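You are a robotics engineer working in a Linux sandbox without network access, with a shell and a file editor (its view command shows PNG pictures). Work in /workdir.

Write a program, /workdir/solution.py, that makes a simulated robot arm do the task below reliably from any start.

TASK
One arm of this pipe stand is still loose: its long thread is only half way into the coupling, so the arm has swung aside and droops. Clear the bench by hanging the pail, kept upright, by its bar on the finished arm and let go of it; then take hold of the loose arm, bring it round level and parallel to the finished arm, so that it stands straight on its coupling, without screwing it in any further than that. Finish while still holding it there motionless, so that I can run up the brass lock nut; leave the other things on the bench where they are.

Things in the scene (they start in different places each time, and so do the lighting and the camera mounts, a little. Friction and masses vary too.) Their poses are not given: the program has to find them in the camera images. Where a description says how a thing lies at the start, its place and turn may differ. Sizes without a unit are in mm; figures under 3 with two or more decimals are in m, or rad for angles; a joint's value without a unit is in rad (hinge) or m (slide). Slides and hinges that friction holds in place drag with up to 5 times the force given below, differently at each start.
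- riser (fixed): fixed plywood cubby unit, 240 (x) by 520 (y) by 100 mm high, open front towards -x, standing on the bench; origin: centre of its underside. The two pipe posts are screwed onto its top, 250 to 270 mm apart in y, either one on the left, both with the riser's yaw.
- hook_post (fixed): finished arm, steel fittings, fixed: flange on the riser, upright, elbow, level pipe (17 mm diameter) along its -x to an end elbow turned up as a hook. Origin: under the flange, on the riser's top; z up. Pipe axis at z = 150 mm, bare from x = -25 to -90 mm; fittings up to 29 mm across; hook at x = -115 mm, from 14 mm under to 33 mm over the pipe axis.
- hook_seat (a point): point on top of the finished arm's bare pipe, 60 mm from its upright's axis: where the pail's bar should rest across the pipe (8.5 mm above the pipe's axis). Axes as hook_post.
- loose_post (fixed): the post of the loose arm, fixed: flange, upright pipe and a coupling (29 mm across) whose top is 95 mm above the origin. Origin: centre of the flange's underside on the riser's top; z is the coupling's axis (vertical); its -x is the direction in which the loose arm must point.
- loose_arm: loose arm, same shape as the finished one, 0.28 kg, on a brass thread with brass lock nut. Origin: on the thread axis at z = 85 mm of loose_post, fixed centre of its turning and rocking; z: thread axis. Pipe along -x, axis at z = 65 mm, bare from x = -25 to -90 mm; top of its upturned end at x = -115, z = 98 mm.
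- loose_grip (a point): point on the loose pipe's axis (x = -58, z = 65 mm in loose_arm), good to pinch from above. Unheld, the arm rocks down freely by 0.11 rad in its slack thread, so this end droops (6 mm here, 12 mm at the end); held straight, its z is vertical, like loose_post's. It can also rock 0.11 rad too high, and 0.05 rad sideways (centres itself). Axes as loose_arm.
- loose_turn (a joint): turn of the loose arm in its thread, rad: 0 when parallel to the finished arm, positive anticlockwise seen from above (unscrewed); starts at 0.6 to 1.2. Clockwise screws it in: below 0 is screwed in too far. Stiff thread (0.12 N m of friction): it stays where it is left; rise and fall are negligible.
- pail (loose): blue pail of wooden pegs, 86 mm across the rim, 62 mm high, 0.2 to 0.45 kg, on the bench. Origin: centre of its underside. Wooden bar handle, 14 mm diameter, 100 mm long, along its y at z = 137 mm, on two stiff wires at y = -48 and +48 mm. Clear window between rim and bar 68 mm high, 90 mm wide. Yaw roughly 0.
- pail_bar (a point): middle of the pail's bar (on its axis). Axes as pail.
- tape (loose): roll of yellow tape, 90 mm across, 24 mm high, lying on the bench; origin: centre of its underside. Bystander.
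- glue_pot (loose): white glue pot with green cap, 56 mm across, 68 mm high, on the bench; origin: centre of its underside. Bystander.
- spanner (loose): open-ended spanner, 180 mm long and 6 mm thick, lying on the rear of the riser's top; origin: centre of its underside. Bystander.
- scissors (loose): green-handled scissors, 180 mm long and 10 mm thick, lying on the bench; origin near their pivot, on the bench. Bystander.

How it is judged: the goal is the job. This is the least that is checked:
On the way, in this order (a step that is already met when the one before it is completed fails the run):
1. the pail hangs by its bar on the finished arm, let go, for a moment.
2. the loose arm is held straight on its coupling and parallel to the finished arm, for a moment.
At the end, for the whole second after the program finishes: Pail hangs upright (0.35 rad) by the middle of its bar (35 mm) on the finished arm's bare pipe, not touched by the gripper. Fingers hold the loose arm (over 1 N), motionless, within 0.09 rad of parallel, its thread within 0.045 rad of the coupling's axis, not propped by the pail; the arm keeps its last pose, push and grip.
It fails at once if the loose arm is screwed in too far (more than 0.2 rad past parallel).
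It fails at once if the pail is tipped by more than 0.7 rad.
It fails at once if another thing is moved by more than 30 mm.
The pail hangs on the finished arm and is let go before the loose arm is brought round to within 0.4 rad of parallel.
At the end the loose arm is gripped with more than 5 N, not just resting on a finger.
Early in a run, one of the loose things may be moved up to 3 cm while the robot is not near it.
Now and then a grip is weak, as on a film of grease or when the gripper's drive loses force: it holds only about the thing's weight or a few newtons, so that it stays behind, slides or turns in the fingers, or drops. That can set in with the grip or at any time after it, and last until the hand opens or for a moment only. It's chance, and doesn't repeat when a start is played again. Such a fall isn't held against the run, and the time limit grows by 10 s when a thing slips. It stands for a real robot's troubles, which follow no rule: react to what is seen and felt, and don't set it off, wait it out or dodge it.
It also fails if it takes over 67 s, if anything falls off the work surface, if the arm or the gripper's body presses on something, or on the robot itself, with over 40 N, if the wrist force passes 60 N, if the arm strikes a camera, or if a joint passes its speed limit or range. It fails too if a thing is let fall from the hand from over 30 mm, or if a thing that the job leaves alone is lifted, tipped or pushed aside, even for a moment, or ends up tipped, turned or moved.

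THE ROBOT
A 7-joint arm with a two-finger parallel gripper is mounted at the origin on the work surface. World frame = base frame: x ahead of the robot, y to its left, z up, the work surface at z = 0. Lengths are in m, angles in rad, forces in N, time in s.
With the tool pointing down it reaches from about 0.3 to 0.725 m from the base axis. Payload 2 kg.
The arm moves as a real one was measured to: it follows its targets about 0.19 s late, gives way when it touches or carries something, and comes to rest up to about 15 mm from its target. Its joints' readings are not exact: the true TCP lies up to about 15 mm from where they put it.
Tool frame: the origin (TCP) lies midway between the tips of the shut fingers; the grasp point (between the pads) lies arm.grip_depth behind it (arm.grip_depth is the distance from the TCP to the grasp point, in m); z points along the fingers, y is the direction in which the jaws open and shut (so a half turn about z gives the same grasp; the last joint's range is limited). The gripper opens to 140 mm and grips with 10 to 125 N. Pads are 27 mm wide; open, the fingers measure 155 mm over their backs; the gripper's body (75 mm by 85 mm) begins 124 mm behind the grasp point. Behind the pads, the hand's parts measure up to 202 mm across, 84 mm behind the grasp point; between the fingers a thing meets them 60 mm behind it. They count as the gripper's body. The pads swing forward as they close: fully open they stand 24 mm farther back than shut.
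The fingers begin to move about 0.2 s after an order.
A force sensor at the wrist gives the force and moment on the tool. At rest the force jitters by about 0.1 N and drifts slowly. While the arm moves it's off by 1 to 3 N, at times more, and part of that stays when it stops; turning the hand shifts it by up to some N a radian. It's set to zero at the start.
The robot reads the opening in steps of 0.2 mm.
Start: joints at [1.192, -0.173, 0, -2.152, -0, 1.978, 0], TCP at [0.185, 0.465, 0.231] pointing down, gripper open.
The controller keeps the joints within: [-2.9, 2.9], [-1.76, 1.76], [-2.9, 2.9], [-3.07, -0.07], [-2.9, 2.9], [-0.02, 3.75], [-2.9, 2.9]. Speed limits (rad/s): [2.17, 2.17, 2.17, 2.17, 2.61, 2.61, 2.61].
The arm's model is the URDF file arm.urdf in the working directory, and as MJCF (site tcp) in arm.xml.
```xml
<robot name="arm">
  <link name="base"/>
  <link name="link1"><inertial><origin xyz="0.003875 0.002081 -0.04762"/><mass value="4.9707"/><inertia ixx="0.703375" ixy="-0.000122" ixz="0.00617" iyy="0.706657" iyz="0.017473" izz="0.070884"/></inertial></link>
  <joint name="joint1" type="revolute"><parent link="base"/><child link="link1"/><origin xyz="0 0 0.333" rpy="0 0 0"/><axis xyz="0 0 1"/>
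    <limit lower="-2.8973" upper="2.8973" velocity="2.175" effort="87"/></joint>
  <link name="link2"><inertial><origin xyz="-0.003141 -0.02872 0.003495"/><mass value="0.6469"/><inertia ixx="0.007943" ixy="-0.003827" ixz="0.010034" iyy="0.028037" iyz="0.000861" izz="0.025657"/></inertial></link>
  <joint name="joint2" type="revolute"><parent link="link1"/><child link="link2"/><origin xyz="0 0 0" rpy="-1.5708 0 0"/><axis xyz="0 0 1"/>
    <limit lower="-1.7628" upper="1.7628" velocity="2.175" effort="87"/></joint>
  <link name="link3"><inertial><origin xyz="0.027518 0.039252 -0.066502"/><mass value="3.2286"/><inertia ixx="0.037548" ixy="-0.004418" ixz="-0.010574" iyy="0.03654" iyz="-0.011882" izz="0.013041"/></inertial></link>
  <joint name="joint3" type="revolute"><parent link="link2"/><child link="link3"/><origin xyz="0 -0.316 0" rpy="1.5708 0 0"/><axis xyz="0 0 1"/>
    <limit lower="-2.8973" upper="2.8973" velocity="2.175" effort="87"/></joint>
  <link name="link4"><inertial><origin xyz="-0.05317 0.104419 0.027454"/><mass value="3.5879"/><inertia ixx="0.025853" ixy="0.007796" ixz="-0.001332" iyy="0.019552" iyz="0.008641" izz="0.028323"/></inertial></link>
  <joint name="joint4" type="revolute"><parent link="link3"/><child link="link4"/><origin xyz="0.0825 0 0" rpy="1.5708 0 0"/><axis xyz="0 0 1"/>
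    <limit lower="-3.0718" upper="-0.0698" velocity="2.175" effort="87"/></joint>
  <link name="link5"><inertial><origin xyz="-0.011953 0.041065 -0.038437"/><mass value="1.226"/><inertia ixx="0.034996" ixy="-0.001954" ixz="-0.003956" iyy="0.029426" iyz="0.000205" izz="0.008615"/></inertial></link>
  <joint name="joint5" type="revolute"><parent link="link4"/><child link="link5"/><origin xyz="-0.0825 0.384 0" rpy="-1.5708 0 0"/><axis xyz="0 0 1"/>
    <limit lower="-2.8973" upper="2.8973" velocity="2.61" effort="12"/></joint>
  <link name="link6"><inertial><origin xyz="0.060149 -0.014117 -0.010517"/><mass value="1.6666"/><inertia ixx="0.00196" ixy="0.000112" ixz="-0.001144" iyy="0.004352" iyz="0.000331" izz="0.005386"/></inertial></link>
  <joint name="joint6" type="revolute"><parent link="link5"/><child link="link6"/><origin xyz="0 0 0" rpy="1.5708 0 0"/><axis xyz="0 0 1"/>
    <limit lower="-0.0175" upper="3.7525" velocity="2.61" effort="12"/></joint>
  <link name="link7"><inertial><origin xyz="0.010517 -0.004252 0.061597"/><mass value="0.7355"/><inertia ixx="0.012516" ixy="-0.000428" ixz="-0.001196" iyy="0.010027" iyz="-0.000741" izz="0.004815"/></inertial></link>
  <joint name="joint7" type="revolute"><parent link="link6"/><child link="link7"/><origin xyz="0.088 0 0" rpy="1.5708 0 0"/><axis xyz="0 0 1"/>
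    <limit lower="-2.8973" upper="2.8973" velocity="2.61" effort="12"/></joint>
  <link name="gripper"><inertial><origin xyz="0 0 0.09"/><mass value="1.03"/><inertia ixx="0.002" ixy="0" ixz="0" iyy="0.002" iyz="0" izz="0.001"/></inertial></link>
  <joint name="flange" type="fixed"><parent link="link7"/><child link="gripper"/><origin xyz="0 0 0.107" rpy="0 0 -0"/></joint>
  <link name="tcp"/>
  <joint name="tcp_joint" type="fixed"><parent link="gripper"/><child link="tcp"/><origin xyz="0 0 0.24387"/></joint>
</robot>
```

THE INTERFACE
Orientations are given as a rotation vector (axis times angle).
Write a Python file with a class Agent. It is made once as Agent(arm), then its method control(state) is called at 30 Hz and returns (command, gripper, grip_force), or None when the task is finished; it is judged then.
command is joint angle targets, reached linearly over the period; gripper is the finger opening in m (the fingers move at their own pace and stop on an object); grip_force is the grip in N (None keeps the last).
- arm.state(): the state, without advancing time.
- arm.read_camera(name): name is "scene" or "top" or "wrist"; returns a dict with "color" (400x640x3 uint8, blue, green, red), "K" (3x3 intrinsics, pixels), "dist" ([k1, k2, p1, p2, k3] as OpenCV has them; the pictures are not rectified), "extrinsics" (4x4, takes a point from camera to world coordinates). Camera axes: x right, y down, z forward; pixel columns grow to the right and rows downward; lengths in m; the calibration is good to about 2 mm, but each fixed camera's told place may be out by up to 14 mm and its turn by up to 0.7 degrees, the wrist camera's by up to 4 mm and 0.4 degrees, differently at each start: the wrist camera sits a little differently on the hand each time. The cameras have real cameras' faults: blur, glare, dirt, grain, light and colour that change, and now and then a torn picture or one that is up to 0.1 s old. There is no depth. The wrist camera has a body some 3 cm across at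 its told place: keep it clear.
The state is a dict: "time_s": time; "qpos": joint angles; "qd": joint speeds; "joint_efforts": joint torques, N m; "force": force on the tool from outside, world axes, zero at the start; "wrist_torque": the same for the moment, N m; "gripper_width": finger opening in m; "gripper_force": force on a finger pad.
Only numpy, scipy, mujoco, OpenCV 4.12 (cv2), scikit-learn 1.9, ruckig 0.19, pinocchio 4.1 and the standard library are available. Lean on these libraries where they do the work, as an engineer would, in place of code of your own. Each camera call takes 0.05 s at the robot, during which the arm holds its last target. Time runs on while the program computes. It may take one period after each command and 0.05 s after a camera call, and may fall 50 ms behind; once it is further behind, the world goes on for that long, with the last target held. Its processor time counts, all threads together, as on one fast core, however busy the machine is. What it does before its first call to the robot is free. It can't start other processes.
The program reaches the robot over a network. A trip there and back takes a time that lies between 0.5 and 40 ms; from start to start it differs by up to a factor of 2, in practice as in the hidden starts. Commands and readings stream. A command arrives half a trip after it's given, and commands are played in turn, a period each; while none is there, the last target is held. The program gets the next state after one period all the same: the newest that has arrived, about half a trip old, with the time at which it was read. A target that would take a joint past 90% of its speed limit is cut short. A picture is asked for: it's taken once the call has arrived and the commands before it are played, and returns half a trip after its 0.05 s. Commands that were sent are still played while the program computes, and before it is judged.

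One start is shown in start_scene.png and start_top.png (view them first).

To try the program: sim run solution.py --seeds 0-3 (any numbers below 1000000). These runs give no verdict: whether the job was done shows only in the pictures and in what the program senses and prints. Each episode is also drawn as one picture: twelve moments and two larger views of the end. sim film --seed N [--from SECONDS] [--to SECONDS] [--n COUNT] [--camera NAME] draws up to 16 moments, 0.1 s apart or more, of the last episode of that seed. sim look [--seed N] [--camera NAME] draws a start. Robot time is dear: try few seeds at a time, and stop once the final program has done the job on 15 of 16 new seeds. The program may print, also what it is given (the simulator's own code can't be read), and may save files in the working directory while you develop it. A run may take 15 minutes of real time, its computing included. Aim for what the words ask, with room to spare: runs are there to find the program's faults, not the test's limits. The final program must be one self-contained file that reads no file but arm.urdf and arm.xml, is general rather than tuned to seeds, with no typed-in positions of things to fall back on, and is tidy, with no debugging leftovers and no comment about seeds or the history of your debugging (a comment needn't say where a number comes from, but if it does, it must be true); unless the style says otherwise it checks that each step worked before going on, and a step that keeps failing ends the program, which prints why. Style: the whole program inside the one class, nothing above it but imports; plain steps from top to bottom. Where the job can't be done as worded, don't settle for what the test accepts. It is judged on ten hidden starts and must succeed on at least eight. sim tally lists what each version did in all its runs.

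View /workdir/start_scene.png

View /workdir/start_top.png

```bash
cd /workdir; ls -la; cat arm.xml; sim --help; sim run --help; nproc
```

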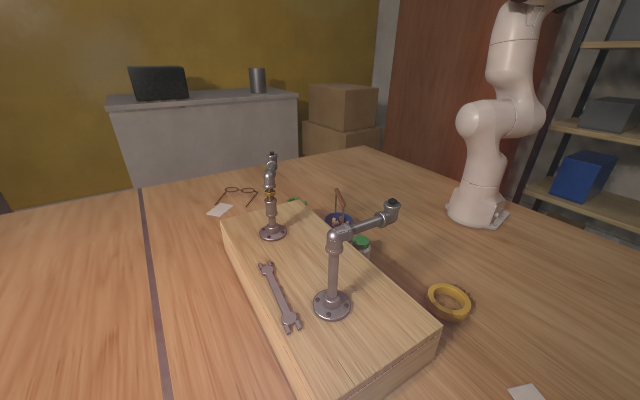

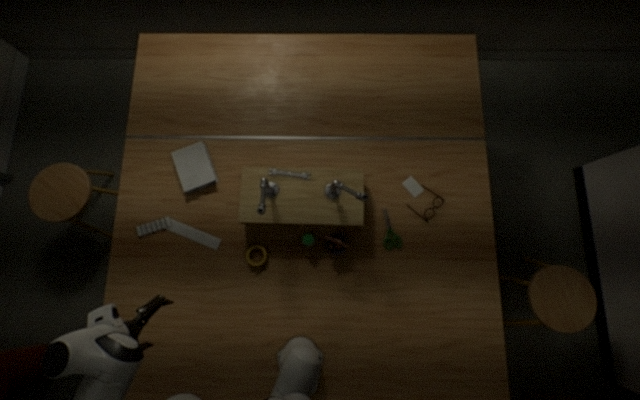

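```text
total 684
drwxr-xr-x  3 agent agent   4096 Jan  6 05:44 .
drwxr-xr-x 23 root  root    4096 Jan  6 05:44 ..
-rw-r--r--  1 agent agent   3564 Jan  1  1970 arm.urdf
-rw-r--r--  1 agent agent   2534 Jan  1  1970 arm.xml
drwxr-xr-x  2 agent agent   4096 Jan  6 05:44 pics
-rw-r--r--  1 agent agent 297014 Jan  1  1970 start_scene.png
-rw-r--r--  1 agent agent 379171 Jan  1  1970 start_top.png
<mujoco model="arm">
  <compiler angle="radian" eulerseq="XYZ"/>
  <worldbody>
    <body name="link1" pos="0 0 0.333" euler="0 0 0">
      <joint name="joint1" axis="0 0 1" range="-2.8973 2.8973" armature="0.17"/>
      <inertial pos="0.003875 0.002081 -0.04762" mass="4.9707" fullinertia="0.703375 0.706657 0.070884 -0.000122 0.00617 0.017473"/>
      <body name="link2" pos="0 0 0" euler="-1.5708 0 0">
        <joint name="joint2" axis="0 0 1" range="-1.7628 1.7628" armature="0.142"/>
        <inertial pos="-0.003141 -0.02872 0.003495" mass="0.6469" fullinertia="0.007943 0.028037 0.025657 -0.003827 0.010034 0.000861"/>
        <body name="link3" pos="0 -0.316 0" euler="1.5708 0 0">
          <joint name="joint3" axis="0 0 1" range="-2.8973 2.8973" armature="0.112"/>
          <inertial pos="0.027518 0.039252 -0.066502" mass="3.2286" fullinertia="0.037548 0.03654 0.013041 -0.004418 -0.010574 -0.011882"/>
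          <body name="link4" pos="0.0825 0 0" euler="1.5708 0 0">
            <joint name="joint4" axis="0 0 1" range="-3.0718 -0.0698" armature="0.115"/>
            <inertial pos="-0.05317 0.104419 0.027454" mass="3.5879" fullinertia="0.025853 0.019552 0.028323 0.007796 -0.001332 0.008641"/>
            <body name="link5" pos="-0.0825 0.384 0" euler="-1.5708 0 0">
              <joint name="joint5" axis="0 0 1" range="-2.8973 2.8973" armature="0.0456"/>
              <inertial pos="-0.011953 0.041065 -0.038437" mass="1.226" fullinertia="0.034996 0.029426 0.008615 -0.001954 -0.003956 0.000205"/>
              <body name="link6" pos="0 0 0" euler="1.5708 0 0">
                <joint name="joint6" axis="0 0 1" range="-0.0175 3.7525" armature="0.0421"/>
                <inertial pos="0.060149 -0.014117 -0.010517" mass="1.6666" fullinertia="0.00196 0.004352 0.005386 0.000112 -0.001144 0.000331"/>
                <body name="link7" pos="0.088 0 0" euler="1.5708 0 0">
                  <joint name="joint7" axis="0 0 1" range="-2.8973 2.8973" armature="0.0293"/>
                  <inertial pos="0.010517 -0.004252 0.061597" mass="0.7355" fullinertia="0.012516 0.010027 0.004815 -0.000428 -0.001196 -0.000741"/>
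                  <body name="gripper" pos="0 0 0.107" euler="0 0 -0">
                    <inertial pos="0 0 0.090" mass="1.03" diaginertia="0.002 0.002 0.001"/>
                    <site name="tcp" pos="0 0 0.24387"/>
                  </body>
                </body>
              </body>
            </body>
          </body>
        </body>
      </body>
    </body>
  </worldbody>
</mujoco>usage: sim [-h] {run,look,film,tally} ...

positional arguments:
  {run,look,film,tally}

options:
  -h, --help            show this help message and exit
usage: sim run [-h] [--seeds SEEDS] [--film] program

positional arguments:
  program

options:
  -h, --help     show this help message and exit
  --seeds SEEDS
  --film
4
```

```bash
cd /workdir; sim look --help; sim film --help; for s in 1 2 3; do for c in scene top wrist; do sim look --seed $s --camera $c; done; done; ls pics; which python python3; python3 -c "import cv2,mujoco,pinocchio,ruckig;print(mujoco.__version__)"; python3 -c "import matplotlib"
```

```text
usage: sim look [-h] [--seed SEED] [--camera CAMERA]

options:
  -h, --help       show this help message and exit
  --seed SEED
  --camera CAMERA
usage: sim film [-h] [--seed SEED] [--from START] [--to STOP] [--n N]
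                [--camera CAMERA]

options:
  -h, --help       show this help message and exit
  --seed SEED
  --from START
  --to STOP
  --n N
  --camera CAMERA
picture: /workdir/pics/look_1.png
picture: /workdir/pics/look_2.png
picture: /workdir/pics/look_3.png
picture: /workdir/pics/look_4.png
picture: /workdir/pics/look_5.png
picture: /workdir/pics/look_6.png
picture: /workdir/pics/look_7.png
picture: /workdir/pics/look_8.png
picture: /workdir/pics/look_9.png
look_1.png
look_2.png
look_3.png
look_4.png
look_5.png
look_6.png
look_7.png
look_8.png
look_9.png
/bin/python
/bin/python3
3.10.0
Traceback (most recent call last):
  File "<string>", line 1, in <module>
    import matplotlib
ModuleNotFoundError: No module named 'matplotlib'
```

```bash
cd /workdir; python3 -c "
import cv2,numpy as np
im=[cv2.imread(f'pics/look_{i}.png') for i in range(1,10)]
print([i.shape for i in im])
cv2.imwrite('m.png',np.vstack([np.hstack(im[i:i+3]) for i in (0,3,6)]))"
```

View /workdir/m.png

```text
[(400, 640, 3), (400, 640, 3), (400, 640, 3), (400, 640, 3), (400, 640, 3), (400, 640, 3), (400, 640, 3), (400, 640, 3), (400, 640, 3)]
```

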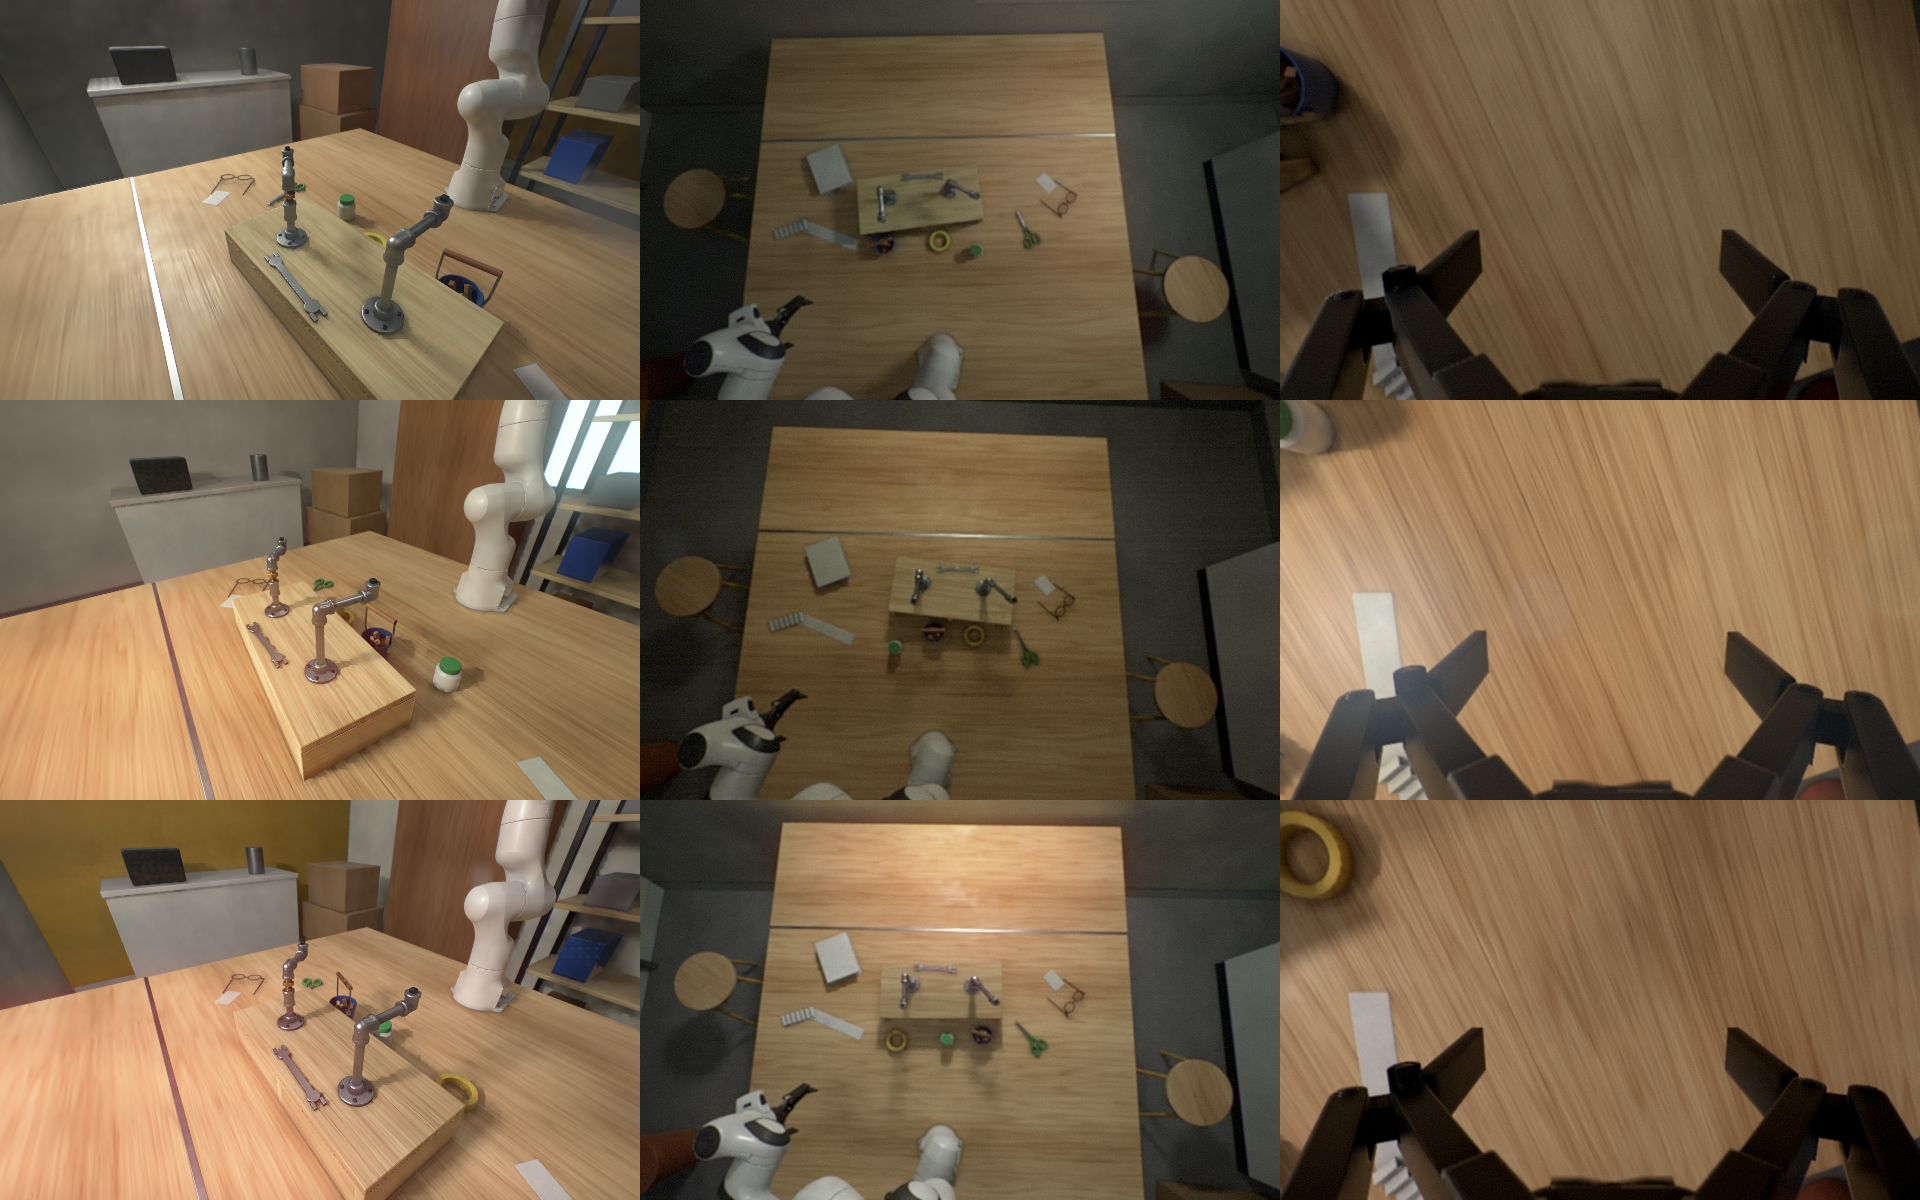

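```bash
cd /workdir; for s in $(seq 4 19); do sim look --seed $s --camera top >/dev/null; done; python3 -c "
import cv2,numpy as np
im=[cv2.resize(cv2.imread(f'pics/look_{i}.png')[140:290,200:440],None,fx=2,fy=2,interpolation=cv2.INTER_CUBIC) for i in range(10,26)]
cv2.imwrite('m.png',np.vstack([np.hstack(im[i:i+4]) for i in (0,4,8,12)]))"
cat > p0.py <<'E'
import numpy as np
class Agent:
    def __init__(s,arm):
        s.arm=arm; np.set_printoptions(precision=4,suppress=True,linewidth=150)
    def control(s,st):
        print(st, s.arm.grip_depth, [a for a in dir(s.arm) if a[0]!='_'])
        for n in ('scene','top','wrist'):
            c=s.arm.read_camera(n); print(n,c.keys(),c['K'],c['dist'],c['extrinsics'],sep='\n')
        import mujoco
        m=mujoco.MjModel.from_xml_path('arm.xml');d=mujoco.MjData(m);d.qpos[:]=st['qpos'];mujoco.mj_forward(m,d)
        T=np.eye(4);T[:3,:3]=d.site_xmat[0].reshape(3,3);T[:3,3]=d.site_xpos[0]
        print(T);print(np.linalg.inv(T)@c['extrinsics'])
        return None
E
sim run p0.py --seeds 0
```

View /workdir/m.png

```text
seed 0: ran (1.52 s)
  peaks (forces smoothed over 0.04 s; joint_speed as a share of its limit): {'wrist_N': 0.03, 'joint_speed': 0.0}
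  printed:
    {'time_s': 0.0, 'qpos': array([ 1.192 , -0.1734, -0.    , -2.1513, -0.    ,  1.9785,  0.    ]), 'qd': array([-0.0012,  0.0001, -0.0008,  0.0004,  0.0009,  0.0015,  0.0002]), 'joint_efforts': array([ -0.003 , -25.416 ,  -0.1895,  23.783 ,   0.658 ,   2.5243,  -0.016 ]), 'force': array([0., 0., 0.]), 'wrist_torque': array([-0.0026, -0.0017, -0.0039]), 'gripper_force': 0.0, 'gripper_width': 0.139986} 0.0188 ['MotionError', 'grip_depth', 'read_camera', 'state']
    scene
    dict_keys(['color', 'K', 'dist', 'extrinsics'])
    [[275.2222   0.     319.5   ]
     [  0.     275.2222 199.5   ]
     [  0.       0.       1.    ]]
    [-0.0033  0.0014  0.      0.      0.    ]
    [[-0.844   0.2809 -0.4568  0.8867]
     [ 0.5361  0.4642 -0.705   0.396 ]
     [ 0.014  -0.84   -0.5425  0.5322]
     [ 0.      0.      0.      1.    ]]
    top
    dict_keys(['color', 'K', 'dist', 'extrinsics'])
    [[291.3111   0.     319.6556]
     [  0.     291.3111 205.4778]
     [  0.       0.       1.    ]]
    [0. 0. 0. 0. 0.]
    [[-0.013  -0.9854  0.1697  0.3988]
     [-0.9999  0.0126 -0.0033 -0.0984]
     [ 0.0011 -0.1698 -0.9855  1.2928]
     [ 0.      0.      0.      1.    ]]
    wrist
    dict_keys(['color', 'K', 'dist', 'extrinsics'])
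    [[360.3333   0.     320.3333]
     [  0.     360.1667 199.8333]
     [  0.       0.       1.    ]]
    [-0.028   0.0185  0.      0.      0.    ]
    [[-0.9291  0.3607  0.0821  0.16  ]
     [ 0.3699  0.9057  0.207   0.3956]
     [ 0.0003  0.2227 -0.9749  0.4553]
     [ 0.      0.      0.      1.    ]]
    [[ 0.3698  0.9291  0.0002  0.185 ]
     [ 0.9291 -0.3698  0.0006  0.4648]
     [ 0.0007 -0.     -1.      0.2314]
     [ 0.      0.      0.      1.    ]]
    [[ 0.0001  0.975   0.222  -0.0734]
     [-1.      0.0002 -0.0002  0.0024]
     [-0.0003 -0.222   0.975  -0.2239]
     [ 0.      0.      0.      1.    ]]
1 run
```

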